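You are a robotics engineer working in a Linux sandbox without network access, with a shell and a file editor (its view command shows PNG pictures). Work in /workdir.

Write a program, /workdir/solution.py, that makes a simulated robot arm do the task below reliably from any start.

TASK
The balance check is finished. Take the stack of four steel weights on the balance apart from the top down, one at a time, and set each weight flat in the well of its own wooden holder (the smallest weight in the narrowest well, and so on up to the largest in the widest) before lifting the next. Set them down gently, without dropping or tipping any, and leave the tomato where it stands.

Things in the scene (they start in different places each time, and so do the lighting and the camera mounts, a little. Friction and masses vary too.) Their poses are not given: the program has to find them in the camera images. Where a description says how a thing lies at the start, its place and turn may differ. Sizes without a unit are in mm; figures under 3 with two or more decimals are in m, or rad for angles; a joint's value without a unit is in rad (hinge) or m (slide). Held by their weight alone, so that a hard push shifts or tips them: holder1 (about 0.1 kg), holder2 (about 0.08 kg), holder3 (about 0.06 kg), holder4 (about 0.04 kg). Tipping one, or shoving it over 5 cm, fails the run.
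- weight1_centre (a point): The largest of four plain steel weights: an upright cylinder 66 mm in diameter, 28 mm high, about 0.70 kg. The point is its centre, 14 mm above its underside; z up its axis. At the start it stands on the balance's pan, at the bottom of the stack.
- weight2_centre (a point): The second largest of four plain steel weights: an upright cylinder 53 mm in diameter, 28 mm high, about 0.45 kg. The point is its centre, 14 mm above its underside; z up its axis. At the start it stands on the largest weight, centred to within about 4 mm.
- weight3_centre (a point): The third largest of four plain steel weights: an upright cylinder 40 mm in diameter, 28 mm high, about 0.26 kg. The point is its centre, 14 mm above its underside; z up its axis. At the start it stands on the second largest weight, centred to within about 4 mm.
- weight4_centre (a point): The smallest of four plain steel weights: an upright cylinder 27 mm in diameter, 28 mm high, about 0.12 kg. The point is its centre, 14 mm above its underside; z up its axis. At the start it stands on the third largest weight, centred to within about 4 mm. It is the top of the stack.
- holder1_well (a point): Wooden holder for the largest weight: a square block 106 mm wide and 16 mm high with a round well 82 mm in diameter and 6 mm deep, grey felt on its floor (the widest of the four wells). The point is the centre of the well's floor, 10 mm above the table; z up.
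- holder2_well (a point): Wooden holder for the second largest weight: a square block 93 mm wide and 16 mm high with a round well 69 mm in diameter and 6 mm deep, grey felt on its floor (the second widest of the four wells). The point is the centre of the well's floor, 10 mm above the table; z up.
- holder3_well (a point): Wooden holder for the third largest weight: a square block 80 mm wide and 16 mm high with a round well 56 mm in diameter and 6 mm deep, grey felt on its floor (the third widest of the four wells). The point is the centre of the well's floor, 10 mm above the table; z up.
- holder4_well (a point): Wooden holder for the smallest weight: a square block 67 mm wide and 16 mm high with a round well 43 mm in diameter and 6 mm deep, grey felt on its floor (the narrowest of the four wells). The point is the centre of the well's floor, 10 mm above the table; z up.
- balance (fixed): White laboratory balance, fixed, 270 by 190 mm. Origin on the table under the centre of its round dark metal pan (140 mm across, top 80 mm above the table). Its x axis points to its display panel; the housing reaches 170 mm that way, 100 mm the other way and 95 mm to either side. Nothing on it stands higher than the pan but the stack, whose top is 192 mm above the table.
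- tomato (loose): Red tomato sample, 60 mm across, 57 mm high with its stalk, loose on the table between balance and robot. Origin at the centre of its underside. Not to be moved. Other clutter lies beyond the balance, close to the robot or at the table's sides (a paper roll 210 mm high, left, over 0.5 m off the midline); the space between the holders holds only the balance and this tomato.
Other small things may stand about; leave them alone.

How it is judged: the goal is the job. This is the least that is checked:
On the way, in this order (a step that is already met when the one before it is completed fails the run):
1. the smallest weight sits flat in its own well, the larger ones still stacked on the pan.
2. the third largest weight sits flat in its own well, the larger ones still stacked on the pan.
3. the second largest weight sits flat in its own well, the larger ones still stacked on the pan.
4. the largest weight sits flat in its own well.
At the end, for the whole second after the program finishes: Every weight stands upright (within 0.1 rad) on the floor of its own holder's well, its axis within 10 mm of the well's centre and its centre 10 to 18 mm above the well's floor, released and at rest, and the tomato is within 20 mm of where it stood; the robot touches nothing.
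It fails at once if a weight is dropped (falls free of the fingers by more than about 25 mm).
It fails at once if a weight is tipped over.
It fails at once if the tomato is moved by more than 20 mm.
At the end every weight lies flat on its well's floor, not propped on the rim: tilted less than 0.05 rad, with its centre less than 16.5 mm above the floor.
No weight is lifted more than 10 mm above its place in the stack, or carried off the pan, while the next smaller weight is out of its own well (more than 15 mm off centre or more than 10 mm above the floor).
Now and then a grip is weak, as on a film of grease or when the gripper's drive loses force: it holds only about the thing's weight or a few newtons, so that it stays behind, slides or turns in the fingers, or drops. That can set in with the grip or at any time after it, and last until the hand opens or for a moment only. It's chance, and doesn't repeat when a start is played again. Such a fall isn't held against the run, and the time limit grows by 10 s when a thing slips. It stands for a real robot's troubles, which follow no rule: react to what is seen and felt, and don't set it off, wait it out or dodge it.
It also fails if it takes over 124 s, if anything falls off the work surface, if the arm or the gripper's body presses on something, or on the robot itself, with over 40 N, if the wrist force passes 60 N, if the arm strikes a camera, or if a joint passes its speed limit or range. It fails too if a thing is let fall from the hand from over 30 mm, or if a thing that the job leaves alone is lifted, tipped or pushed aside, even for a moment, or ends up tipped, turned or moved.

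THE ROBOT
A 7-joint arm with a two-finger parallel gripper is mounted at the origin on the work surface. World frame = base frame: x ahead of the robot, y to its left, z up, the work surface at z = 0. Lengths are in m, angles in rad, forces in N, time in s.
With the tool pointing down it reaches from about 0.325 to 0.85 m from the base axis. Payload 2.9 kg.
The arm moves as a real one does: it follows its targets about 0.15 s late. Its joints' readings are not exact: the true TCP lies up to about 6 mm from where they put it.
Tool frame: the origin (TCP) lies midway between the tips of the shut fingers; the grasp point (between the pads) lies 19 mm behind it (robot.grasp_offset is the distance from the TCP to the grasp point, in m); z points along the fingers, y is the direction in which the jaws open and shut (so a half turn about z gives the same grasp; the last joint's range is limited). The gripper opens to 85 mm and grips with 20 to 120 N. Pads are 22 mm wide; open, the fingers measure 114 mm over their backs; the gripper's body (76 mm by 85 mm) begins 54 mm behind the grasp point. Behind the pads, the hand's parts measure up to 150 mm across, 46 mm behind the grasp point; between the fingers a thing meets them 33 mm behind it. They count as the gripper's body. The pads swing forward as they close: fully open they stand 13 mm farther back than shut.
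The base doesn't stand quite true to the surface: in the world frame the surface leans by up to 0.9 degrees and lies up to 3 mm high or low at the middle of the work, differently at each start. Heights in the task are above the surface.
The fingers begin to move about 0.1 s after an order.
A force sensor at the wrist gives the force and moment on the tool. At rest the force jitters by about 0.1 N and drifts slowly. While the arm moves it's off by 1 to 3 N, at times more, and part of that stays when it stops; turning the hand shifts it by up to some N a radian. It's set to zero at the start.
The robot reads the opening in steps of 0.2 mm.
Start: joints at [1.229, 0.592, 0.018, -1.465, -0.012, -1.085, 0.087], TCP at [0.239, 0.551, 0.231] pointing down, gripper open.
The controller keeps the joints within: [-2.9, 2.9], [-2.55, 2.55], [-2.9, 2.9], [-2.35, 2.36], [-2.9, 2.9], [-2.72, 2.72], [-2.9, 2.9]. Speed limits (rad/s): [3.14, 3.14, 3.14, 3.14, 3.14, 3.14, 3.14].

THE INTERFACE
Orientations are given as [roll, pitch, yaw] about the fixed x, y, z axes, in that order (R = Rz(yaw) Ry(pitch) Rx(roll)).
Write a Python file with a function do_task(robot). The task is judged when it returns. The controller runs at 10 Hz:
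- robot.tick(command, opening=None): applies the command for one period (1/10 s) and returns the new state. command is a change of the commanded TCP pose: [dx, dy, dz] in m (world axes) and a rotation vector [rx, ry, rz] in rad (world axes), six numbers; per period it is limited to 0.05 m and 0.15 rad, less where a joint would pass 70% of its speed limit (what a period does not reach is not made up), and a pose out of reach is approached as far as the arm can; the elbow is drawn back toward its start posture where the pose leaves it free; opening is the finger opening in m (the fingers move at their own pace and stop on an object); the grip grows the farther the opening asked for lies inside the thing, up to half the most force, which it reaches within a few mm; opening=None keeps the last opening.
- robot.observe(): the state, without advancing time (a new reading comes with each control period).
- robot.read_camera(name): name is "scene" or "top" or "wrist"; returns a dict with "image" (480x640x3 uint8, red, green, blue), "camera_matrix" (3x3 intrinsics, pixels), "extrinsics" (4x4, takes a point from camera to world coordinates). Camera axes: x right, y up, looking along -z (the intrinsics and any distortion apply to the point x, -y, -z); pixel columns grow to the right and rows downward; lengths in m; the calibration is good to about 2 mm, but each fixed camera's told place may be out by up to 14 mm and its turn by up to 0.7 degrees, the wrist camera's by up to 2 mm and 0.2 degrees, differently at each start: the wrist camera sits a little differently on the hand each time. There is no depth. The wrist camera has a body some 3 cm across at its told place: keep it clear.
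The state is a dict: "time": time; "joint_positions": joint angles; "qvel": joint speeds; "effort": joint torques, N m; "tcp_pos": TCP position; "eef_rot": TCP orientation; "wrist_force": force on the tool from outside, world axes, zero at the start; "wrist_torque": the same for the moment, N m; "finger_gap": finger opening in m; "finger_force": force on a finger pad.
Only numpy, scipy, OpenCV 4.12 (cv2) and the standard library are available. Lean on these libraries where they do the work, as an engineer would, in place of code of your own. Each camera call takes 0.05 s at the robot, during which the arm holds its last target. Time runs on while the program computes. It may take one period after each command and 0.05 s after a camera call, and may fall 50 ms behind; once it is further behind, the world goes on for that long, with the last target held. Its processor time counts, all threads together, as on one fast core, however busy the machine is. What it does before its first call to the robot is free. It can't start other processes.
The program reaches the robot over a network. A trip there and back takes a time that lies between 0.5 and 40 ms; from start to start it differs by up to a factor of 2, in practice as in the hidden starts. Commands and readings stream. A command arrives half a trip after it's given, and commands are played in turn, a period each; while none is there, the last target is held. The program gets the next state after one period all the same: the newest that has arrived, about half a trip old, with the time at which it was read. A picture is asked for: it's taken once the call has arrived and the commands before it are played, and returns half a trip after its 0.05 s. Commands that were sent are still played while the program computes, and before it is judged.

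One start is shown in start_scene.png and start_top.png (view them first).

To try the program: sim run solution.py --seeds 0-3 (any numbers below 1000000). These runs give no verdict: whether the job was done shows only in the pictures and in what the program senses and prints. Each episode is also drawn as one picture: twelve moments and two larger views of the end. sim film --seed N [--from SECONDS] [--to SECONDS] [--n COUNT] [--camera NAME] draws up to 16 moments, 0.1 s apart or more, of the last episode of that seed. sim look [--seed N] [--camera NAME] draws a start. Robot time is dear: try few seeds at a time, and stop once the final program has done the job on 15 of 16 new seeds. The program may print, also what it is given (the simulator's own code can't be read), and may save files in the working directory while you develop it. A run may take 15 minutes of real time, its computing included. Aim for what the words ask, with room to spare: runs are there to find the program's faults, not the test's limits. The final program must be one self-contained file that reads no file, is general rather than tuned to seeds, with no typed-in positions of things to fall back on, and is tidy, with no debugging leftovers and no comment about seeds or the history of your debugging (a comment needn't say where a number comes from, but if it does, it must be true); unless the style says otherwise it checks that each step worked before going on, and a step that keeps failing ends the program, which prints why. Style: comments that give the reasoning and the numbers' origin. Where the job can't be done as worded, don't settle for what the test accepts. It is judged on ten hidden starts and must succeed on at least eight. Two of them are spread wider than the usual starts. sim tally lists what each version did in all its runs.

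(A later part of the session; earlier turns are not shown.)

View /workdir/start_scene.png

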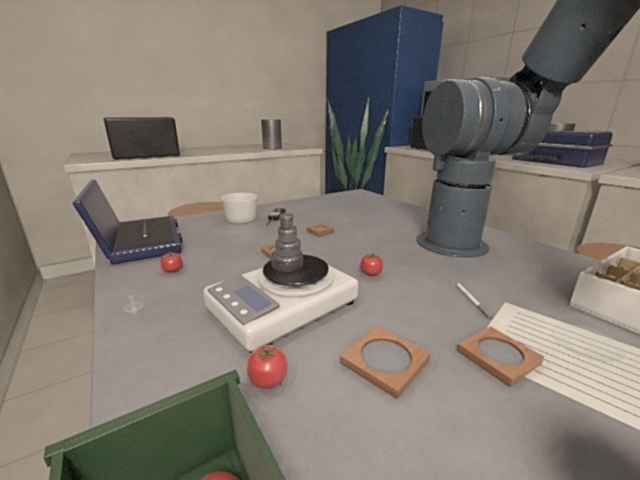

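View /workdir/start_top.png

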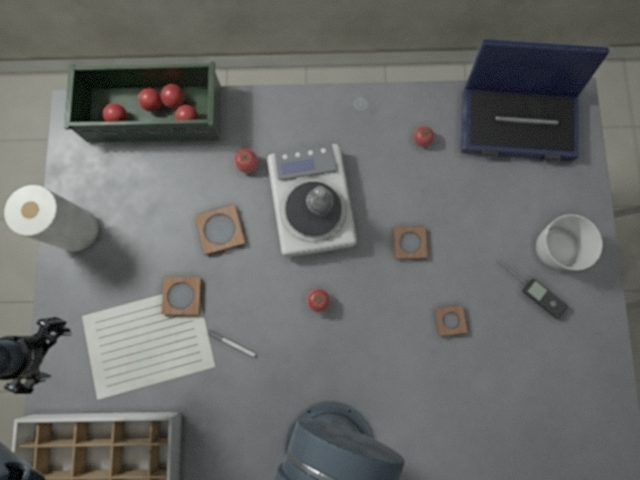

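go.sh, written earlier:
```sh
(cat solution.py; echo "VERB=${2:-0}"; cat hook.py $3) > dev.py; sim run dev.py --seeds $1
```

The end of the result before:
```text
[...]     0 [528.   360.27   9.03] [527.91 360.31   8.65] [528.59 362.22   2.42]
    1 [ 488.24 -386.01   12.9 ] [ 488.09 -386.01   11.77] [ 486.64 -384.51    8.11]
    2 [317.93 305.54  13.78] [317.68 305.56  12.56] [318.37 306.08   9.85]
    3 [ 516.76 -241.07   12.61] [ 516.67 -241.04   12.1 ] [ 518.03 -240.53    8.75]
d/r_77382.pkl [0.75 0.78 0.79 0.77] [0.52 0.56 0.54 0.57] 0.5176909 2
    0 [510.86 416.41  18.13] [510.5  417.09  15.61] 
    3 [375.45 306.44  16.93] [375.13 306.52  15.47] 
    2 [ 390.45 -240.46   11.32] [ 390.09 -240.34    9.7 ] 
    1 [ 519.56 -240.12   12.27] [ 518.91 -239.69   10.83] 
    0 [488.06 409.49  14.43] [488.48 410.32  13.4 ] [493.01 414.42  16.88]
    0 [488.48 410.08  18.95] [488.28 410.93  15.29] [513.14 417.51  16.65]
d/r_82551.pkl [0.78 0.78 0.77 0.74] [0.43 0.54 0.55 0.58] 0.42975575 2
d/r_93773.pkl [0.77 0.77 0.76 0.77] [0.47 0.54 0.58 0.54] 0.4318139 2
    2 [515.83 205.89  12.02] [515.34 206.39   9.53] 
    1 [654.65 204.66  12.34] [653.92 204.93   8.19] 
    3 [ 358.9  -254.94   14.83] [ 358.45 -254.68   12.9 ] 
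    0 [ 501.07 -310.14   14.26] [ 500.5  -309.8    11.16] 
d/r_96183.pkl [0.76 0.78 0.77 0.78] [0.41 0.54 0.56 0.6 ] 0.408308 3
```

```bash
cd /workdir; python3 - <<'E'
from ed import *
rep("    global TB; TB=table\n","    # In the pictures tried, the right size scored over 0.7 and a wrong one about 0.55.\n")
rep('''    red = (top.warmth() > 0.33).astype(np.uint8)
    _, _, stats, centres = cv2.connectedComponentsWithStats(red)''','''    red, green, blue = cv2.split(top.rgb.astype(np.float32))
    # Wood is reddish too, but its green lies about midway between its red and blue.
    mask = red - 2 * green + blue > 0.17 * (red + green + blue + 30)
    _, _, stats, centres = cv2.connectedComponentsWithStats(mask.astype(np.uint8))''')
rep("def measure_pan(",'''def spot_changes(before, after):
    """Pixels of the clearest small differences between two top pictures."""
    change = cv2.GaussianBlur(after.grey - before.grey, (0, 0), 1)
    change -= cv2.GaussianBlur(change, (0, 0), 15)  # drops exposure and soft shadows
    change = cv2.GaussianBlur(np.abs(change), (0, 0), 4)  # a weight is 11 to 27 pixels wide
    floor = 3 * np.median(change)
    peaks = np.argwhere((change == cv2.dilate(change, np.ones((25, 25)))) & (change > floor))
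    return sorted(peaks[:, ::-1], key=lambda p: -change[p[1], p[0]])


def measure_pan(''')
span("def spot_weight","# ---------------------------------------------------------------- motion",'''def edge_field(grey):
    """Cosine and sine of twice the gradient's angle, fading out where the image is flat.

    Doubling the angle drops the gradient's sign: shiny steel may be lighter or darker
    than what lies behind it.
    """
    down, right = np.gradient(cv2.GaussianBlur(grey, (0, 0), 1))
    power = down**2 + right**2 + 4  # slopes under 2 grey levels a pixel count as noise
    return (down**2 - right**2) / power, 2 * down * right / power


def measure_weight(view, k, guess, span):
    """Centre of upright weight k's top, within span of the guess and near its height.

    A filter finds the place where edges run along both circles of the top face; a fit
    then refines it and gets the height from the circles' size. Gives None if no such
    top is there.
    """
    step = 0.0005
    circles = (RIM_RADIUS[k], DISC_RADIUS[k])
    grey, grid = view.plan(view.grey, guess, span + DIAMETER[k] / 2, step)
    cos, sin = edge_field(grey)
    r, angle = polar_grid(RIM_RADIUS[k] + 0.002, step)
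    kernel = sum(np.exp(-0.5 * ((r - radius) / step)**2) / radius for radius in circles)
    score = (cv2.filter2D(cos, -1, kernel * np.cos(2 * angle))
             + cv2.filter2D(sin, -1, kernel * np.sin(2 * angle))) / kernel.sum()
    score[distance(grid, guess) > span] = 0
    top = grid[peak(score)]

    radii, normals = np.repeat(circles, 60), np.tile(directions(60), (2, 1))
    for reach in (0.002, 0.0012):
        pixels = view.edges(view.grey, top + at_height(normals * radii[:, None], 0.0),
                            normals, reach, 0)
        top, _ = robust_fit(lambda p: distance(view.on_plane(pixels, p[2]), p) - radii, top)

    # Each circle must be there by itself, since one weight's rim is nearly as wide as
    # the next one's disc.
    along = at_height(turn(normals, np.pi / 2), 0.0)
    points = top + at_height(normals * radii[:, None], 0.0)
    support = view.alignment(points[None], along).reshape(2, -1).mean(axis=1)
    global DBG; DBG=(score.max(),*support,(top[2]-guess[2])*100)
    return top if support.min() > 0.35 and abs(top[2] - guess[2]) < 0.012 else None


def measure_lying_weight(view, k, guess, span):
    """Centre of weight k on its side and the bearing of its top end; or None.

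    Its two flanks and the streaks of light between them run along the axis; its two
    ends and the dark band near the top run around it.
    """
    radius = DIAMETER[k] / 2
    arc = np.linspace(-1.2, 1.2, 10)[:, None]
    length = np.linspace(-0.012, 0.012, 10)[:, None]

    def scores(centres, bearing):
        axis = np.array([np.cos(bearing), np.sin(bearing), 0])
        side = np.cross(axis, view.eye - centres.mean(axis=0))
        side /= np.linalg.norm(side)
        front = np.cross(side, axis)
        hoop = radius * (np.cos(arc) * front + np.sin(arc) * side)
        points = [length * axis + radius * side, length * axis - radius * side,
                  hoop - BAND_HEIGHT * axis, hoop + BAND_HEIGHT * axis,
                  hoop + (HEIGHT / 2 - 0.0007) * axis, hoop - (HEIGHT / 2 - 0.0007) * axis]
        along = [np.tile(axis, (30, 1))] + 3 * [np.cross(axis, hoop) / radius]
        parts = view.alignment(centres[:, None] + np.vstack(points), np.vstack(along))
        return parts.mean(axis=1)

    def best(centre, half, step, bearings):
        offsets = np.mgrid[-half:half:step, -half:half:step].reshape(2, -1).T
        centres = centre + at_height(offsets, 0.0)
        table = np.array([scores(centres, bearing) for bearing in bearings])
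        i, j = peak(table)
        return table[i, j], centres[j], bearings[i]

    rough = [best(guess, span, 0.0015, [b]) for b in np.radians(np.arange(-180, 180, 12))]
    fine = [best(centre, 0.003, 0.0005, bearing + np.radians(np.arange(-10, 11, 2)))
            for _, centre, bearing in sorted(rough, key=itemgetter(0))[-8:]]
    score, centre, bearing = max(fine, key=itemgetter(0))
    global DBG; DBG=[(round(float(f[0]),2),round(np.degrees(f[2]))) for f in fine]
    return (centre, bearing) if score > 0.55 else None


''')
rep("    def warmth(self):",'''    @cached_property
    def field(self):
        return edge_field(self.grey)

    def alignment(self, points, along):
        """1 where an edge runs along the given world direction, -1 across it, 0 if none.

        points holds one row per placing of a model, along one direction per column.
        """
        middle = points.mean(axis=0)
        right, down = (self.project(middle + 0.001 * along) - self.project(middle)).T
        angle = 2 * np.arctan2(right, down) + np.pi
        cos, sin = self.sample(np.dstack(self.field), points).transpose(2, 0, 1)
        return cos * np.cos(angle) + sin * np.sin(angle)

    def warmth(self):''')
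rep("return edge_field(self.grey)","return np.dstack(edge_field(self.grey))");rep("np.dstack(self.field)","self.field")
rep("from dataclasses import dataclass\n","from dataclasses import dataclass\nfrom functools import cached_property\nfrom operator import itemgetter\n")
rep("HOUSING_HEIGHT = 0.060","BAND_HEIGHT = 0.007  # of the dark band around a weight, above its centre\nHOUSING_HEIGHT = 0.060")
save()
E
cat > t5.py <<'E'
import solution
from solution import *
import pickle,glob,time
np.set_printoptions(precision=2,suppress=True,linewidth=150)
P=[];N=[]
for f in sorted(glob.glob('d/r_*')):
    L,S,C=pickle.load(open(f,'rb'))
    for j,(n,i,a,kw,o) in enumerate(C):
        if n=='measure_weight':
            v=View(S[i][2]);k=a[0];g=a[1] if o is None else o
            measure_weight(v,k,g+.003*UP,.02);P.append((int(f[4:-4]),i,k,*solution.DBG))
            for kk in range(4):
              if kk!=k and o is not None:
                for dz in (-.028,0,.028):
                    measure_weight(v,kk,g+dz*UP,.04);N.append((int(f[4:-4]),i,kk,*solution.DBG))
P=np.array(P);N=np.array(N)
print(P[np.argsort(P[:,4:6].min(1))][:16]);N=N[abs(N[:,6])<1.2];print(N[np.argsort(N[:,4:6].min(1))][-8:])
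L,S,C=pickle.load(open('d/r_77382.pkl','rb'))
for i in (7,9,1):
    t=time.time();print(measure_lying_weight(View(S[i][2]),0,np.array([.5,.42,.028]),.04),solution.DBG,time.time()-t)
print(measure_lying_weight(View(S[5][2]),0,np.array([.61,-.01,.094]),.06),solution.DBG)
E
python3 t5.py
```

```text
[[93773.       9.       0.       0.36     0.45     0.2      0.83]
 [93773.      10.       0.       0.35     0.43     0.21     0.76]
 [93773.      11.       0.       0.35     0.31     0.25     1.17]
 [77382.       8.       0.       0.39     0.37     0.36     0.16]
 [77382.       9.       0.       0.35     0.39     0.37    -0.23]
 [77382.       7.       0.       0.44     0.52     0.39    -0.23]
 [13837.       7.       0.       0.47     0.51     0.76    -0.29]
 [21659.      19.       3.       0.46     0.6      0.75    -0.29]
 [13837.      20.       1.       0.58     0.6      0.84    -0.3 ]
 [ 5489.      15.       3.       0.58     0.61     0.78    -0.23]
 [13837.      19.       1.       0.45     0.61     0.74    -0.3 ]
 [ 5489.       9.       1.       0.61     0.61     0.8     -0.6 ]
 [13837.       6.       0.       0.5      0.63     0.79    -0.  ]
 [21659.      10.       1.       0.58     0.64     0.81    -0.3 ]
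 [21659.       5.       0.       0.63     0.65     0.75    -0.3 ]
 [13837.      28.       3.       0.51     0.65     0.81    -0.3 ]]
[[ 5489.       8.       2.       0.5      0.51     0.53    -0.28]
 [13837.       5.       1.       0.52     0.51     0.53     0.38]
 [ 5489.      11.       3.       0.56     0.65     0.54     0.13]
 [13837.      25.       3.       0.64     0.75     0.56    -0.17]
 [21659.      16.       3.       0.62     0.71     0.63    -0.59]
 [21659.       8.       1.       0.68     0.8      0.66     0.85]
 [21659.      16.       3.       0.72     0.79     0.7     -0.26]
 [13837.      25.       3.       0.73     0.77     0.79    -0.43]]
(array([0.49, 0.41, 0.03]), np.float64(-0.03490658503988659)) [(0.51, -178), (0.52, 2), (0.39, 82), (0.4, 80), (0.64, 178), (0.52, -14), (0.65, -182), (0.73, -2)] 0.24848389625549316
(array([0.49, 0.41, 0.03]), np.float64(-0.03490658503988659)) [(0.46, 2), (0.36, -96), (0.54, -178), (0.65, 176), (0.49, 82), (0.53, -6), (0.6, -186), (0.72, -2)] 0.23000812530517578
None [(0.33, -110), (0.37, -54), (0.39, 156), (0.39, -34), (0.44, -18), (0.4, -30), (0.41, 166), (0.41, 144)] 0.23481202125549316
None [(0.39, 40), (0.41, -24), (0.38, -120), (0.41, 58), (0.45, 80), (0.4, -22), (0.43, 66), (0.45, 80)]
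```

```bash
cd /workdir; python3 - <<'E'
from ed import *
rep("return top if support.min() > 0.35 and","return top if rim > 0.35 and disc > 0.55 and")
rep("    support = view.al","    rim, disc = view.al");rep("*support,","rim,disc,")
rep("    # the next one's disc.","    # the next one's disc. True discs scored over 0.7 in the pictures tried.")
rep('''        parts = view.alignment(centres[:, None] + np.vstack(points), np.vstack(along))
        return parts.mean(axis=1)
''','''        edges = view.alignment(centres[:, None] + np.vstack(points), np.vstack(along))
        plain, band = (view.sample(view.grey, centres[:, None] + p) for p in points[2:4])
        return edges.mean(axis=1) + 0.2 * np.mean((plain - band) / (plain + band + 10), axis=1)
''')
rep("if score > 0.55 else None","if score > 0.62 else None")
rep("ATTEMPTS = 4\n","FIRM_GRIP = 30  # N on a pad: half of what a sound grip reads\nATTEMPTS = 6\n")
rep('''    def look(self''','''    @property
    def firm(self):
        return self.state["finger_force"] > FIRM_GRIP

    def look(self''')
rep("speed=0.35, opening=None, settle=True","speed=0.35, rate=1.0, opening=None, settle=True")
rep("np.linalg.norm(swing) / 1.0","np.linalg.norm(swing) / rate")
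span("class Job:","    # -- keeping clear",'''class Job:
    def __init__(self, robot):
        self.arm = arm = Arm(robot)
        # The hand starts beside the paper roll and only 20 mm higher: rise first.
        arm.move(at_height(arm.target, ROLL_HEIGHT + 0.05), settle=False)
        arm.resync()
        # From here the arm hides nothing from the top camera. The picture is kept, as
        # a later one from the same pose shows where a fallen weight has rolled.
        self.parked = arm.target, arm.aim
        for _ in range(3):
            self.overview = arm.look("top")
            self.spotted = spot_holders(self.overview)
            if self.spotted:
                break
        else:
            raise Failure("the top camera does not show four holders")
        self.holders = [Holder(well) for well in self.spotted]
        self.pan, self.balance_angle = spot_balance(self.overview)
        self.stack = self.pan  # the stack's place; the first look at it corrects this
        self.tomatoes = spot_tomatoes(self.overview)
        self.placed = 0  # weights in their wells, and so the index of the one in work

    def run(self):
        for k in sorted(range(4), key=lambda k: -self.holders[k].well[1]):  # left to right
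            holder = self.holders[k]
            holder.yaw = self.clear_yaw(holder.well + TIP_CLEARANCE * UP, k)
            self.survey_holder(k)
        # The surveyed holders reveal the top camera's error.
        shift = np.mean([h.well - s for h, s in zip(self.holders, self.spotted)], axis=0)
        self.overview.eye = self.overview.eye + shift
        self.tomatoes = self.tomatoes + shift[:2]
        for k in range(4):
            self.transfer(k)
            self.placed += 1

''')
rep("for _ in range(4):\n            self.step()","for _ in range(7):\n            self.step()")
rep('''DIAMETER[k] / 2, HEIGHT))
        return np.vstack''','''DIAMETER[k] / 2, HEIGHT))
            elif k > self.placed:
                points.append(at_height(self.stack[:2] + ring * DIAMETER[k] / 2, self.stack_top(k)))
        return np.vstack''')
span("    def clear_yaw","    def views_of",'''    def room(self, tips, yaw, k):
        """Clearance of the upright hand, opened for weight k, with its tips at a point."""
        points = self.obstacles() - tips
        points = points[points[:, 2] > 0]
        (x, y), z = turn(points[:, :2], -yaw).T, points[:, 2]
        # The hand's stated sizes by height above the tips: fingers, linkage, and on one
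        # side the camera, whose told place is 69 mm out and 141 mm up.
        across = np.interp(z, [0.02, 0.05], [DIAMETER[k] / 2 + 0.025, 0.075])
        behind = np.interp(z, [0.02, 0.06], [0.014, 0.040])
        ahead = np.where(z > 0.11, 0.085, behind)
        return np.max([x - ahead, -x - behind, np.abs(y) - across], axis=0).min(initial=1.0)

    def clear_yaw(self, tips, k, liked=0.0):
        """The turn of the hand nearest the liked one with 25 mm of room, else the roomiest."""
        return max(np.radians(np.arange(-90, 91, 10)),
                   key=lambda yaw: min(self.room(tips, yaw, k), 0.025) - 0.001 * abs(yaw - liked))

    def clear_lean(self, point):
        """The yaw at which the hand has most room to lean back by LEAN from a point."""
        points = self.obstacles()
        back = np.linspace(0.08, WRIST_LENGTH, 20)[:, None]

        def merit(yaw):
            spine = point - back * leaning(yaw).apply(UP)
            # Taken to thicken from 50 mm in radius at the hand to 90 mm at the wrist.
            room = np.min(cdist(spine, points) - np.interp(back, [0.08, WRIST_LENGTH], [0.05, 0.09]))
            # The wrist should stay well inside the ring that the arm reaches.
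            strain = abs(distance(spine[-1], np.zeros(2)) - np.mean(REACH))
            return min(room, 0.02) - 0.01 * strain - max(strain - 0.17, 0)

        return max(azimuth(point) + np.radians(np.arange(-130, 131, 5)), key=merit)

    def travel(self, goal, aim):
        """Move the empty hand, rising over whatever the straight way passes."""
        here = self.arm.target
        line = np.linspace(here, goal, 30)
        level = max(here[2], goal[2])
        if distance(here, goal) > 0.15:
            level = max(level, 0.15)  # about twice the height of the tomato or the balance
        if distance(line, self.pan).min() < 0.16:  # pan's radius, half the hand, a margin
            level = max(level, self.stack_top(self.placed) + 0.04)
        if line[:, 1].max() > ROLL_Y - 0.09 and (aim * self.arm.aim.inv()).magnitude() > 0.1:
            # Turning sweeps the camera around at 85 mm: by the roll, do it above it.
            level = max(level, ROLL_HEIGHT + 0.03)
            self.arm.move(at_height(here, level), opening=OPEN, settle=False)
            self.arm.move(at_height(goal, level), aim=aim, settle=False)
            self.arm.move(goal)
        else:
            self.arm.move(at_height(line[1], level), at_height(line[-2], level), goal,
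                          aim=aim, opening=OPEN)

''')
rep('''            self.travel(point + at_height(turn(offset, yaw), height), pointing_down(yaw))
''','''            goal = point + at_height(turn(offset, yaw), height)
            if distance(goal, self.stack) < 0.13:
                goal[2] = max(goal[2], self.stack_top(self.placed) + 0.02)
            self.travel(goal, pointing_down(yaw))
''')
span("    def find_on_stack","def do_task",'''    def supports(self, near, span):
        """Heights, highest first, of what a weight could rest on within span of a point."""
        table = min((h.well for h in self.holders), key=lambda w: distance(w, near))[2] - FLOOR_HEIGHT
        levels = []
        if distance(near, self.pan) < PAN_RADIUS + span:
            levels += [self.stack_top(k) for k in range(self.placed + 1, 5)]
        local = turn((near - self.pan)[:2], -self.balance_angle) - [HOUSING_SHIFT, 0]
        if np.all(np.abs(local) < HOUSING_HALF + span):
            levels.append(self.pan[2] - PAN_HEIGHT + HOUSING_HEIGHT)
        if any(distance(near, h.well) < 0.075 + span for h in self.holders):
            levels.append(table + FLOOR_HEIGHT)
        return levels + [table]

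    def recognise(self, view, k, near, span):
        """Weight k in a picture: (top, None) if upright, (centre, bearing) if it lies
        on its side, None if it is not within span of the point."""
        if distance(near, self.pan) < PAN_RADIUS:
            pan = measure_pan(view, self.pan)
            self.pan = self.pan if pan is None else pan
        levels = self.supports(near, span)
        for level in levels:
            z = level + HEIGHT
            top = measure_weight(view, k, at_height(near, z), span)
            if top is not None and not self.in_filled_well(top):
                if level >= self.pan[2] and distance(top, self.pan) < PAN_RADIUS:
                    # The wide pan tells the height better than the narrow weight does.
                    top = at_height(view.on_plane(view.project(top), z), z)
                return top, None
        for level in levels:
            if level <= self.pan[2]:  # it would roll off anything higher
                guess = at_height(near, level + DIAMETER[k] / 2)
                lying = measure_lying_weight(view, k, guess, min(span, 0.04))
                if lying and not self.in_filled_well(lying[0]):
                    return lying
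        return None

    def in_filled_well(self, point):
        return any(distance(point, self.holders[k].well) < WELL_RADIUS[k] for k in range(self.placed))

    def find_on_stack(self, k):
        """The top of weight k, which is now the top of the stack."""
        for view in self.views_of(at_height(self.stack, self.stack_top(k)),
                                  self.holders[k].yaw, 0.05):
            found = self.recognise(view, k, self.pan, 0.065)
            if found and found[1] is None:
                self.stack = found[0]
                return found
        return self.search(k, self.stack)

    def likely_places(self, near):
        """Where to seek a weight: where it was last, then wherever the table has changed."""
        yield near
        for _ in range(2):  # it may still have been rolling the first time
            self.travel(*self.parked)
            places = []
            for pixel in spot_changes(self.overview, self.arm.look("top")):
                rough = at_height(self.overview.on_plane(pixel, HOUSING_HEIGHT), 0.0)
                z = min(self.supports(rough, 0)[0], self.pan[2]) + HEIGHT / 2
                place = at_height(self.overview.on_plane(pixel, z), z)
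                if within_reach(place) and not self.in_filled_well(place):
                    places.append(place)
            # The stack always looks changed, having lost this weight: try it last.
            yield from sorted(places[:3], key=lambda p: distance(p, self.pan) < PAN_RADIUS)

    def search(self, k, near):
        """Find weight k after a mishap. A second look, from above it, must agree."""
        for place in self.likely_places(near):
            for closer in range(3):
                spot = at_height(place, self.supports(place, 0.01)[0] + HEIGHT)
                yaw = self.clear_yaw(spot + 0.07 * UP, 3, self.holders[k].yaw)
                view = next(self.views_of(spot, yaw, 0.07 if closer else 0.11))
                found = self.recognise(view, k, place, 0.025 if closer else 0.08)
                if not found or not within_reach(found[0]):
                    break
                if closer and distance(found[0], place) < 0.005:
                    return found
                place = found[0]
        raise Failure(f"the {NAMES[k]} weight is not to be found within reach, "
                      "neither upright nor on its side")

    # -- handling

    def grip(self, k, tips, yaw, summit):
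        """Grip weight k, whose highest point is at height summit, and lift it 20 mm.

        Gives the TCP's position at the moment of the grip.
        """
        arm = self.arm
        opening = min(DIAMETER[k] + 0.022, OPEN)
        if self.room(tips, yaw, k) < -0.010:  # the model is about that generous at the pads
            raise Failure(f"there is no room for the hand around the {NAMES[k]} weight")
        aim = pointing_down(yaw)
        if (aim * arm.aim.inv()).magnitude() > 0.1 or arm.target[2] - summit > 0.06:
            arm.move(at_height(tips, arm.target[2]), aim=aim, opening=opening, settle=False)
        arm.move(at_height(tips, summit + 0.008 - tip_setback(opening)), aim=aim,
                 speed=0.12, opening=opening)
        # Slow enough to stop in time should a fingertip land on something.
        lowest = tips[2] - tip_setback(DIAMETER[k])
        if arm.sink(lowest, 0.025, 5):
            arm.ease_off()
            if arm.position[2] > lowest + 0.003:
                raise Mishap("could not be gripped, as a finger met something")
            arm.move(arm.target + (0.001 + tip_setback(opening) - tip_setback(DIAMETER[k])) * UP)
        arm.set_fingers(DIAMETER[k] - 0.010)  # well inside it, for the full 60 N
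        if abs(arm.state["finger_gap"] - DIAMETER[k]) > 0.005:
            raise Mishap("was not between the fingers")
        arm.held = DIAMETER[k]
        gripped = arm.position
        for rise in (0.001, 0.002, 0.004, 0.005, 0.004, 0.003, 0.001, 0, 0):
            if not arm.firm:
                break
            arm.step(arm.target + rise * UP)
        if not arm.firm:
            self.put_back(gripped, "was held too weakly")
        return gripped

    def put_back(self, gripped, reason):
        """Return a badly held weight to its support, which is still right below it."""
        self.arm.ease_off()
        self.arm.sink(gripped[2], 0.025, 3)
        raise Mishap(reason)

    def in_hand(self, k, offset):
        """The offset from the TCP to the held weight's top as seen now, or None."""
        view = self.arm.look()
        for slide in (0, 0.006, 0.012):
            top = measure_weight(view, k, self.arm.position + offset - slide * UP, 0.015)
            if top is not None:
                return top - self.arm.position
        return None

    def carry(self, goal, hang, aim, rate=1.0):
        """Take the TCP to the goal, keeping a weight that hangs so far below it about
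        20 mm above what it passes, and no higher."""
        here = self.arm.target
        line = np.linspace(here, goal, 30)
        points = self.obstacles()
        gaps = cdist(line[:, :2], points[:, :2])
        under = (gaps < DIAMETER[self.placed] / 2 + 0.035) & (points[:, 1] < ROLL_Y)
        heights = np.where(under, points[:, 2], 0).max(axis=1) + 0.020 + hang
        # Rise at once to the highest level still to come, then keep above all steps down.
        heights = np.maximum.accumulate(np.maximum(heights, goal[2])[::-1])[::-1]
        last = np.flatnonzero(heights >= min(heights[0], self.pan[2] + 0.025 + hang))[-1]
        level = max(heights[0], here[2])
        if level > here[2] + 0.005:
            self.arm.move(at_height(here, level), speed=0.2, settle=False)
        self.arm.move(at_height(line[last], level), at_height(goal, heights[min(last + 1, 29)]),
                      goal, aim=aim, speed=0.25, rate=rate)

    def set_down(self, seat):
        """Lower the weight until it bears; seat is where the TCP should then be.

        Contact is stiff, some 10 N a millimetre, hence the 8 mm/s.
        """
        self.arm.move(seat + 0.007 * UP, speed=0.05, settle=False)
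        if not self.arm.sink(seat[2] - 0.012, 0.008, 3):
            raise Mishap("was not felt to touch down")

    def release(self, k):
        """Let go and back away. The fingers part only a little until they have drawn
        back 5 mm, since tips that reached into the well would jam and lift the holder."""
        arm = self.arm
        arm.held = None
        back = -arm.aim.apply(UP)
        opening = max(arm.state["finger_gap"], DIAMETER[k] + 0.004)
        arm.ease_off(opening)
        for rise in (0, 0.002, 0.003, 0, 0):
            arm.step(arm.target + rise * back)
        arm.move(arm.target + 0.04 * back, speed=0.15,
                 opening=max(opening, DIAMETER[k] + 0.018), settle=False)

    def move_upright(self, k, top):
        """Take the upright weight k from where it stands to its well."""
        holder = self.holders[k]
        tips = top + (TIP_CLEARANCE - HEIGHT) * UP
        yaw = self.clear_yaw(tips, k, holder.yaw)
        gripped = self.grip(k, tips, yaw, top[2])
        offset = top - gripped
        seen = self.in_hand(k, offset)
        # Heights from the picture scatter by about 2 mm; 5 mm lower is a slide.
        if seen is not None and seen[2] < offset[2] - 0.005:
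            self.put_back(gripped, "slid in the fingers")
        offset[:2] = turn(offset[:2], holder.yaw - yaw)
        seated = holder.well + HEIGHT * UP
        self.carry(seated - offset + 0.018 * UP, HEIGHT - offset[2], pointing_down(holder.yaw))
        seen = self.in_hand(k, offset)
        self.set_down(seated - (offset if seen is None else seen))

    def stand_up(self, k, centre, bearing):
        """Take weight k, which lies on its side, to its well and stand it up there.

        The hand cannot lie level so near the table. Leaning by LEAN leaves the weight
        30 degrees from upright; put down on its lower edge it settles onto its base,
        since even the slimmest topples the other way only beyond 44 degrees.
        """
        arm, well, radius = self.arm, self.holders[k].well, DIAMETER[k] / 2
        # The last joint turns 2.9 rad either way from the arm's bearing. Where that
        # falls short, the closing jaws turn the weight the rest of the way.
        yaw = azimuth(centre) + np.clip(wrap(bearing - azimuth(centre)), -2.75, 2.75)
        self.unwind(centre, yaw)
        # The tips go 5 mm past the widest line, and 3 mm toward the top end so that
        # they will clear the well's rim.
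        tips = centre + at_height(turn([0.003, 0], bearing), -0.005)
        gripped = self.grip(k, tips, yaw, centre[2] + radius)
        edge = centre + at_height(turn([-HEIGHT / 2, 0], yaw), -radius)
        lean = self.clear_lean(well)
        edge = (leaning(lean) * arm.aim.inv()).apply(edge - gripped)
        seat = well + at_height(turn([radius, 0], lean), 0.0) - edge
        self.unwind(centre, azimuth(centre))
        self.carry(seat + 0.10 * UP, radius, pointing_down(azimuth(well)))
        arm.move(arm.target, aim=pointing_down(lean), settle=False)
        arm.move(arm.target, aim=leaning(lean), rate=0.6, settle=False)
        arm.move(seat + 0.018 * UP, speed=0.12)
        self.set_down(seat)
        for gap in np.linspace(-0.002, 0.002, 8):  # a fading grip brakes its swing
            arm.held = None
            arm.ease_off(DIAMETER[k] + gap) if gap == -0.002 else arm.step(opening=DIAMETER[k] + gap)

    def unwind(self, point, yaw):
        """Rise clear above a point and turn to yaw, not through the last joint's stop."""
        arm = self.arm
        points = self.obstacles()
        level = points[distance(points, point) < 0.10, 2].max(initial=0.04) + 0.04
        above = at_height(point, max(level, arm.target[2]))
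        arm.move(at_height(arm.target, above[2]), settle=False)
        start, end = wrap(np.array([arm.aim.as_euler("xyz")[2], yaw]) - azimuth(point))
        for twist in np.linspace(start, end, int(abs(end - start) / 3) + 2)[1:]:
            arm.move(above, aim=pointing_down(azimuth(point) + twist), rate=1.3, settle=False)

    def straighten(self):
        """Bring a leaning or far-turned hand back to an ordinary pose."""
        arm = self.arm
        _, pitch, yaw = arm.aim.as_euler("xyz")
        if abs(pitch) > 0.1:
            arm.move(arm.target + 0.07 * UP, settle=False)
            arm.move(arm.target, aim=pointing_down(yaw), rate=0.6)
            arm.resync()
        if abs(yaw) > np.radians(95):
            self.unwind(arm.target, 0.0)

    def transfer(self, k):
        """Bring weight k into its well, starting over from wherever a mishap leaves it."""
        holder = self.holders[k]
        point, bearing = self.find_on_stack(k)
        for _ in range(ATTEMPTS):
            try:
                if bearing is None:
                    self.move_upright(k, point)
                else:
                    self.stand_up(k, point, bearing)
            except Mishap as mishap:
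                self.report(k, mishap)
            near = self.arm.position
            self.release(k)
            self.straighten()
            found = None
            if distance(near, holder.well) < 0.08:  # the holder may have been nudged, too
                found = self.recognise(self.survey_holder(k), k, holder.well, 0.04)
            point, bearing = found or self.search(k, near)
            # The well leaves 8 mm all around, and a weight propped on the rim has its
            # top further out than that, less a few millimetres for its tilt.
            off = distance(point, holder.well)
            if bearing is None and off < 0.005:
                self.report(k, f"stands in its well, {off * 1000:.1f} mm off centre")
                return
            self.report(k, f"{'stands' if bearing is None else 'lies'} {off * 1000:.0f} mm from its well's centre")
        raise Failure(f"the {NAMES[k]} weight is not in its well after {ATTEMPTS} attempts")

    def report(self, k, news):
        print(f"{self.arm.state['time']:.1f} s: the {NAMES[k]} weight {news}.")


''')
rep('''def tip_setback''','''def leaning(yaw):
    """The hand leaning back by LEAN, its camera on the upper side."""
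    return Rotation.from_euler("xyz", [np.pi, -LEAN, yaw])


def wrap(angle):
    return (angle + np.pi) % (2 * np.pi) - np.pi


def azimuth(point):
    return np.arctan2(point[1], point[0])


def within_reach(point):
    """Ahead of the robot, in the stated ring, and short of the paper roll."""
    return (REACH[0] < distance(point, np.zeros(2)) < REACH[1] - 0.03
            and point[0] > 0.1 and -0.6 < point[1] < ROLL_Y)


def tip_setback''')
rep("ATTEMPTS = 6\n","ATTEMPTS = 6\nLEAN = np.radians(60)  # about the most at which the gripper's body stays above its tips\n")
rep("HOUSING_HEIGHT = 0.060\n","HOUSING_HEIGHT = 0.060\nWRIST_LENGTH = 0.45  # from the TCP back to the wrist's bend\n")
save()
E
sed -i 's/if kk!=k and/if kk<k and/' t5.py; python3 t5.py | tail -12
python3 - <<'E'
# link lengths from the recorded joint angles; housing height from the recorded pictures
import pickle,numpy as np,glob
from solution import *
L,S,C=pickle.load(open('d/r_21659.pkl','rb'))
import itertools
for sg in itertools.product([1,-1],repeat=2):
    A=[];b=[]
    for _,_,s in L[::5]:
        q=s['joint_positions'];R1=Rotation.from_euler('ZY',q[:2]);R2=R1*Rotation.from_euler('ZY',[q[2],sg[0]*q[3]]);R3=R2*Rotation.from_euler('ZY',[q[4],sg[1]*q[5]])
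        A.append(np.c_[UP,R1.apply(UP),R2.apply(UP),R3.apply(UP)]);b.append(s['tcp_pos'])
    print(sg,np.linalg.lstsq(np.vstack(A),np.hstack(b))[:2])
for f in ('21659','5489','13837'):
    L,S,C=pickle.load(open(f'd/r_{f}.pkl','rb'));_,a0=spot_balance(View(S[0][2]))
    n,i,a,kw,pan=[c for c in C if c[0]=='measure_pan'][0];v=View(S[i][2]);o,nn=square_outline(20,.8)
    def c(z,an):
        e=o*HOUSING_HALF+[HOUSING_SHIFT,0];r=pan[:2]+turn([e-.001*nn,e+.001*nn],an);x,y=v.sample(v.grey,at_height(r,pan[2]-.08+z));return (x-y).mean()
    print(max((c(z,an),z,an-a0) for z in np.arange(.03,.08,.001) for an in a0+np.arange(-.06,.06,.005)))
E
```

```text
[[ 5489.       9.       0.       0.46     0.54     0.3      0.45]
 [ 5489.      12.       1.       0.45     0.42     0.31     0.14]
 [ 5489.      13.       1.       0.4      0.48     0.31     0.26]
 [21659.      12.       0.       0.29     0.31     0.34    -0.2 ]
 [ 5489.      13.       1.       0.31     0.36     0.33     0.51]
 [21659.      16.       0.       0.35     0.35     0.37     0.13]
 [13837.      27.       2.       0.52     0.39     0.38    -0.15]
 [ 5489.      15.       2.       0.59     0.41     0.68    -0.02]]
(array([0.49, 0.41, 0.03]), np.float64(-0.03490658503988659)) [(0.52, -178), (0.5, -92), (0.48, 86), (0.5, 82), (0.68, 178), (0.58, -8), (0.68, -182), (0.79, -2)] 0.2950582504272461
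(array([0.49, 0.41, 0.03]), np.float64(-0.03490658503988659)) [(0.49, 2), (0.4, -96), (0.62, -178), (0.49, 88), (0.59, -6), (0.66, 174), (0.66, -186), (0.76, -2)] 0.2997891902923584
None [(0.38, 112), (0.38, 100), (0.41, 166), (0.43, -38), (0.47, -18), (0.41, 144), (0.45, -30), (0.46, -34)] 0.3036034107208252
None [(0.4, -98), (0.39, -98), (0.4, -22), (0.4, 58), (0.44, 80), (0.4, -120), (0.42, 66), (0.44, 80)]
(1, 1) (array([-0.34597357,  0.74874485, -0.09500201, -0.03879976]), array([0.91335307]))
(1, -1) (array([-0.35196564,  0.73116218, -0.15411776,  0.06782126]), array([0.88876446]))
(-1, 1) (array([-0.01441238,  0.49495153,  0.35575435,  0.00276782]), array([0.29899446]))
(-1, -1) (array([0.40163287, 0.4958738 , 0.3584748 , 0.41441538]), array([0.29844877]))
(np.float32(35.638916), np.float64(0.048000000000000015), np.float64(-0.010000000000000023))
(np.float32(29.985363), np.float64(0.047000000000000014), np.float64(0.009999999999999981))
(np.float32(40.643776), np.float64(0.048000000000000015), np.float64(-0.010000000000000037))
```

```bash
cd /workdir; python3 - <<'E'
import pickle,numpy as np,itertools
from solution import *
L,S,C=pickle.load(open('d/r_21659.pkl','rb'))
for sg in itertools.product([1,-1],repeat=2):
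    A=[];b=[]
    for _,_,s in L[::5]:
        q=s['joint_positions'];R0=Rotation.from_euler('Z',q[0]);R1=Rotation.from_euler('ZY',q[:2]);R2=R1*Rotation.from_euler('ZY',[q[2],sg[0]*q[3]]);R3=R2*Rotation.from_euler('ZY',[q[4],sg[1]*q[5]])
        A.append(np.c_[UP,R1.as_matrix(),R2.as_matrix()]);b.append(s['tcp_pos'])
    print(sg,np.linalg.lstsq(np.vstack(A),np.hstack(b))[:2],R3.apply(UP))
v=View(pickle.load(open('d/start_76589.pkl','rb'))['scene']);im=v.rgb[...,::-1].copy()
for z in np.arange(0,.6,.1): cv2.circle(im,v.project(z*UP).astype(int),2,(0,255,255),-1)
cv2.imwrite('m.png',im)
from ed import *
rep("from scipy.spatial.t","from scipy.spatial.distance import cdist\nfrom scipy.spatial.t")
rep("rim > 0.35","rim > 0.42")
rep("np.arange(-90, 91, 10)","np.arange(-85, 86, 5)")
rep("(gaps < DIAMETER[self.placed] / 2 + 0.035) & (points[:, 1] < ROLL_Y)","(gaps < 0.075) & (points[:, 1] < ROLL_Y)  # within half the hand's width")
rep('''        for gap in np.linspace(-0.002, 0.002, 8):  # a fading grip brakes its swing
            arm.held = None
            arm.ease_off(DIAMETER[k] + gap) if gap == -0.002 else arm.step(opening=DIAMETER[k] + gap)
''','''        arm.held = None
        arm.ease_off()
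        for gap in np.linspace(-0.002, 0.002, 8):  # a fading grip brakes its swing
            arm.step(opening=DIAMETER[k] + gap)
''')
rep("        arm.move(arm.target, aim=pointing_down(lean), settle=False)\n","        self.unwind(seat, lean)\n")
rep('''from where it stands to its well."""''','''from where it stands to its well.

        Gives True if it was seen to hang level in the fingers just before it was set down.
        """''')
rep("seen is None else seen))\n","seen is None else seen))\n        return seen is not None\n")
span("        point, bearing = self.find_on_stack(k)","        raise Failure(f\"the {NAMES[k]} weight is not in",'''        point, bearing = self.find_on_stack(k)
        set_in_middle = False
        for _ in range(ATTEMPTS):
            set_down = level = False
            try:
                if bearing is None:
                    level = self.move_upright(k, point)
                    set_down = True
                else:
                    self.stand_up(k, point, bearing)
            except Mishap as mishap:
                self.report(k, mishap)
            near = self.arm.position
            self.release(k)
            self.straighten()
            found = None
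            if distance(near, holder.well) < 0.08:  # the holder may have been nudged, too
                found = self.recognise(self.survey_holder(k), k, holder.well, 0.04)
            point, bearing = found or self.search(k, near)
            off = distance(point, holder.well)
            self.report(k, f"{'stands' if bearing is None else 'lies'} "
                           f"{off * 1000:.1f} mm from its well's centre")
            # The well leaves 8 mm all around. But a weight propped on the rim leans its
            # top back toward the middle, so the picture alone is no proof: the weight
            # must also have been set down level, or have come out centred twice running.
            centred = set_down and bearing is None and off < 0.005
            if centred and (level or set_in_middle):
                return
            set_in_middle = centred
''')
save()
E
python3 - <<'E'
s=open('/workdir/hook.py').read()
s=s.replace("if VERB or o is None: print(","if VERB or n=='measure_lying_weight' and o is not None or (o is None and n in('measure_pan','measure_holder')): print(").replace("None if o is None else o*1e3","None if o is None else (o[0]*1e3,o[1],max(DBG)) if type(o) is tuple else o*1e3").replace("'measure_weight'):","'measure_weight','measure_lying_weight'):")
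s=s.replace("print('rec',i)","print('rec',i,'weak',[round(b[2]['time'],1) for a,b in zip(R.log,R.log[1:]) if a[2]['finger_force']>30>b[2]['finger_force'] and b[1]<b[2]['finger_gap']-.005])")
open('/workdir/hook.py','w').write(s)
E
sh go.sh 3-5; sh go.sh 0; sh go.sh 7
```

View /workdir/m.png

```text
(1, 1) (array([-0.06475804,  0.44748778,  0.12389105,  0.61104547, -0.05782725,
       -0.16290848,  0.12978339]), array([0.36830008])) [-0.92302595 -0.37897449 -0.06634332]
(1, -1) (array([-0.06475804,  0.44748778,  0.12389105,  0.61104547, -0.05782725,
       -0.16290848,  0.12978339]), array([0.36830008])) [0.15456346 0.03195694 0.98746589]
(-1, 1) (array([ 9.42407755e-03,  1.65394321e-05,  1.16195250e-01,  4.74959991e-01,
       -3.66793005e-03, -1.62765265e-01,  3.72066472e-01]), array([0.00402092])) [0.89032888 0.39478216 0.22685134]
(-1, -1) (array([ 9.42407755e-03,  1.65394321e-05,  1.16195250e-01,  4.74959991e-01,
       -3.66793005e-03, -1.62765265e-01,  3.72066472e-01]), array([0.00402092])) [ 0.00548248  0.00424529 -0.99997596]
seed 3: ran (69.63 s, 0.55 s of it while the program computed)
  peaks (forces smoothed over 0.04 s; joint_speed as a share of its limit): {'wrist_N': 16.51, 'joint_speed': 0.21}
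  printed:
    24.1 s: the smallest weight stands 2.2 mm from its well's centre.
    29.9 s: the third largest weight was held too weakly.
    33.6 s: the third largest weight stands 208.8 mm from its well's centre.
    44.1 s: the third largest weight stands 0.7 mm from its well's centre.
    56.0 s: the second largest weight stands 1.4 mm from its well's centre.
    68.2 s: the largest weight stands 0.5 mm from its well's centre.
    All four weights are in their wells.
    rec 96183 weak [29.5]
seed 4: ran (69.01 s, 0.39 s of it while the program computed)
  peaks (forces smoothed over 0.04 s; joint_speed as a share of its limit): {'wrist_N': 15.94, 'joint_speed': 0.29}
  printed:
    24.2 s: the smallest weight stands 1.4 mm from its well's centre.
    29.7 s: the third largest weight was held too weakly.
    33.2 s: the third largest weight stands 204.1 mm from its well's centre.
    43.7 s: the third largest weight stands 2.1 mm from its well's centre.
    55.3 s: the second largest weight stands 1.7 mm from its well's centre.
    67.6 s: the largest weight stands 0.6 mm from its well's centre.
    All four weights are in their wells.
    rec 93773 weak [29.5]
seed 5: ran (63.84 s, 0.4 s of it while the program computed)
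  peaks (forces smoothed over 0.04 s; joint_speed as a share of its limit): {'wrist_N': 15.97, 'joint_speed': 0.28}
  printed:
    24.4 s: the smallest weight stands 2.3 mm from its well's centre.
    36.9 s: the third largest weight stands 0.7 mm from its well's centre.
    50.1 s: the second largest weight stands 1.3 mm from its well's centre.
    62.4 s: the largest weight stands 0.4 mm from its well's centre.
    All four weights are in their wells.
    rec 82551 weak []
seed 3 drawn, picture: /workdir/pics/film_15_3.png
seed 4 drawn, picture: /workdir/pics/film_15_4.png
seed 5 drawn, picture: /workdir/pics/film_15_5.png
3 run
seed 0: ran (68.23 s, 0.36 s of it while the program computed)
  peaks (forces smoothed over 0.04 s; joint_speed as a share of its limit): {'wrist_N': 20.64, 'joint_speed': 0.46}
  printed:
    28.0 s: the smallest weight stands 1.1 mm from its well's centre.
    41.7 s: the third largest weight stands 1.1 mm from its well's centre.
    54.1 s: the second largest weight stands 0.7 mm from its well's centre.
    66.8 s: the largest weight stands 1.2 mm from its well's centre.
    All four weights are in their wells.
    rec 77382 weak []
seed 0 drawn, picture: /workdir/pics/film_16_0.png
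1 run
seed 7: ran (64.55 s, 0.33 s of it while the program computed)
  peaks (forces smoothed over 0.04 s; joint_speed as a share of its limit): {'wrist_N': 20.02, 'joint_speed': 0.23}
  printed:
    24.5 s: the smallest weight stands 0.8 mm from its well's centre.
    37.3 s: the third largest weight stands 1.4 mm from its well's centre.
    50.7 s: the second largest weight stands 0.3 mm from its well's centre.
    63.1 s: the largest weight stands 1.0 mm from its well's centre.
    All four weights are in their wells.
    rec 28349 weak []
seed 7 drawn, picture: /workdir/pics/film_17_7.png
1 run
```

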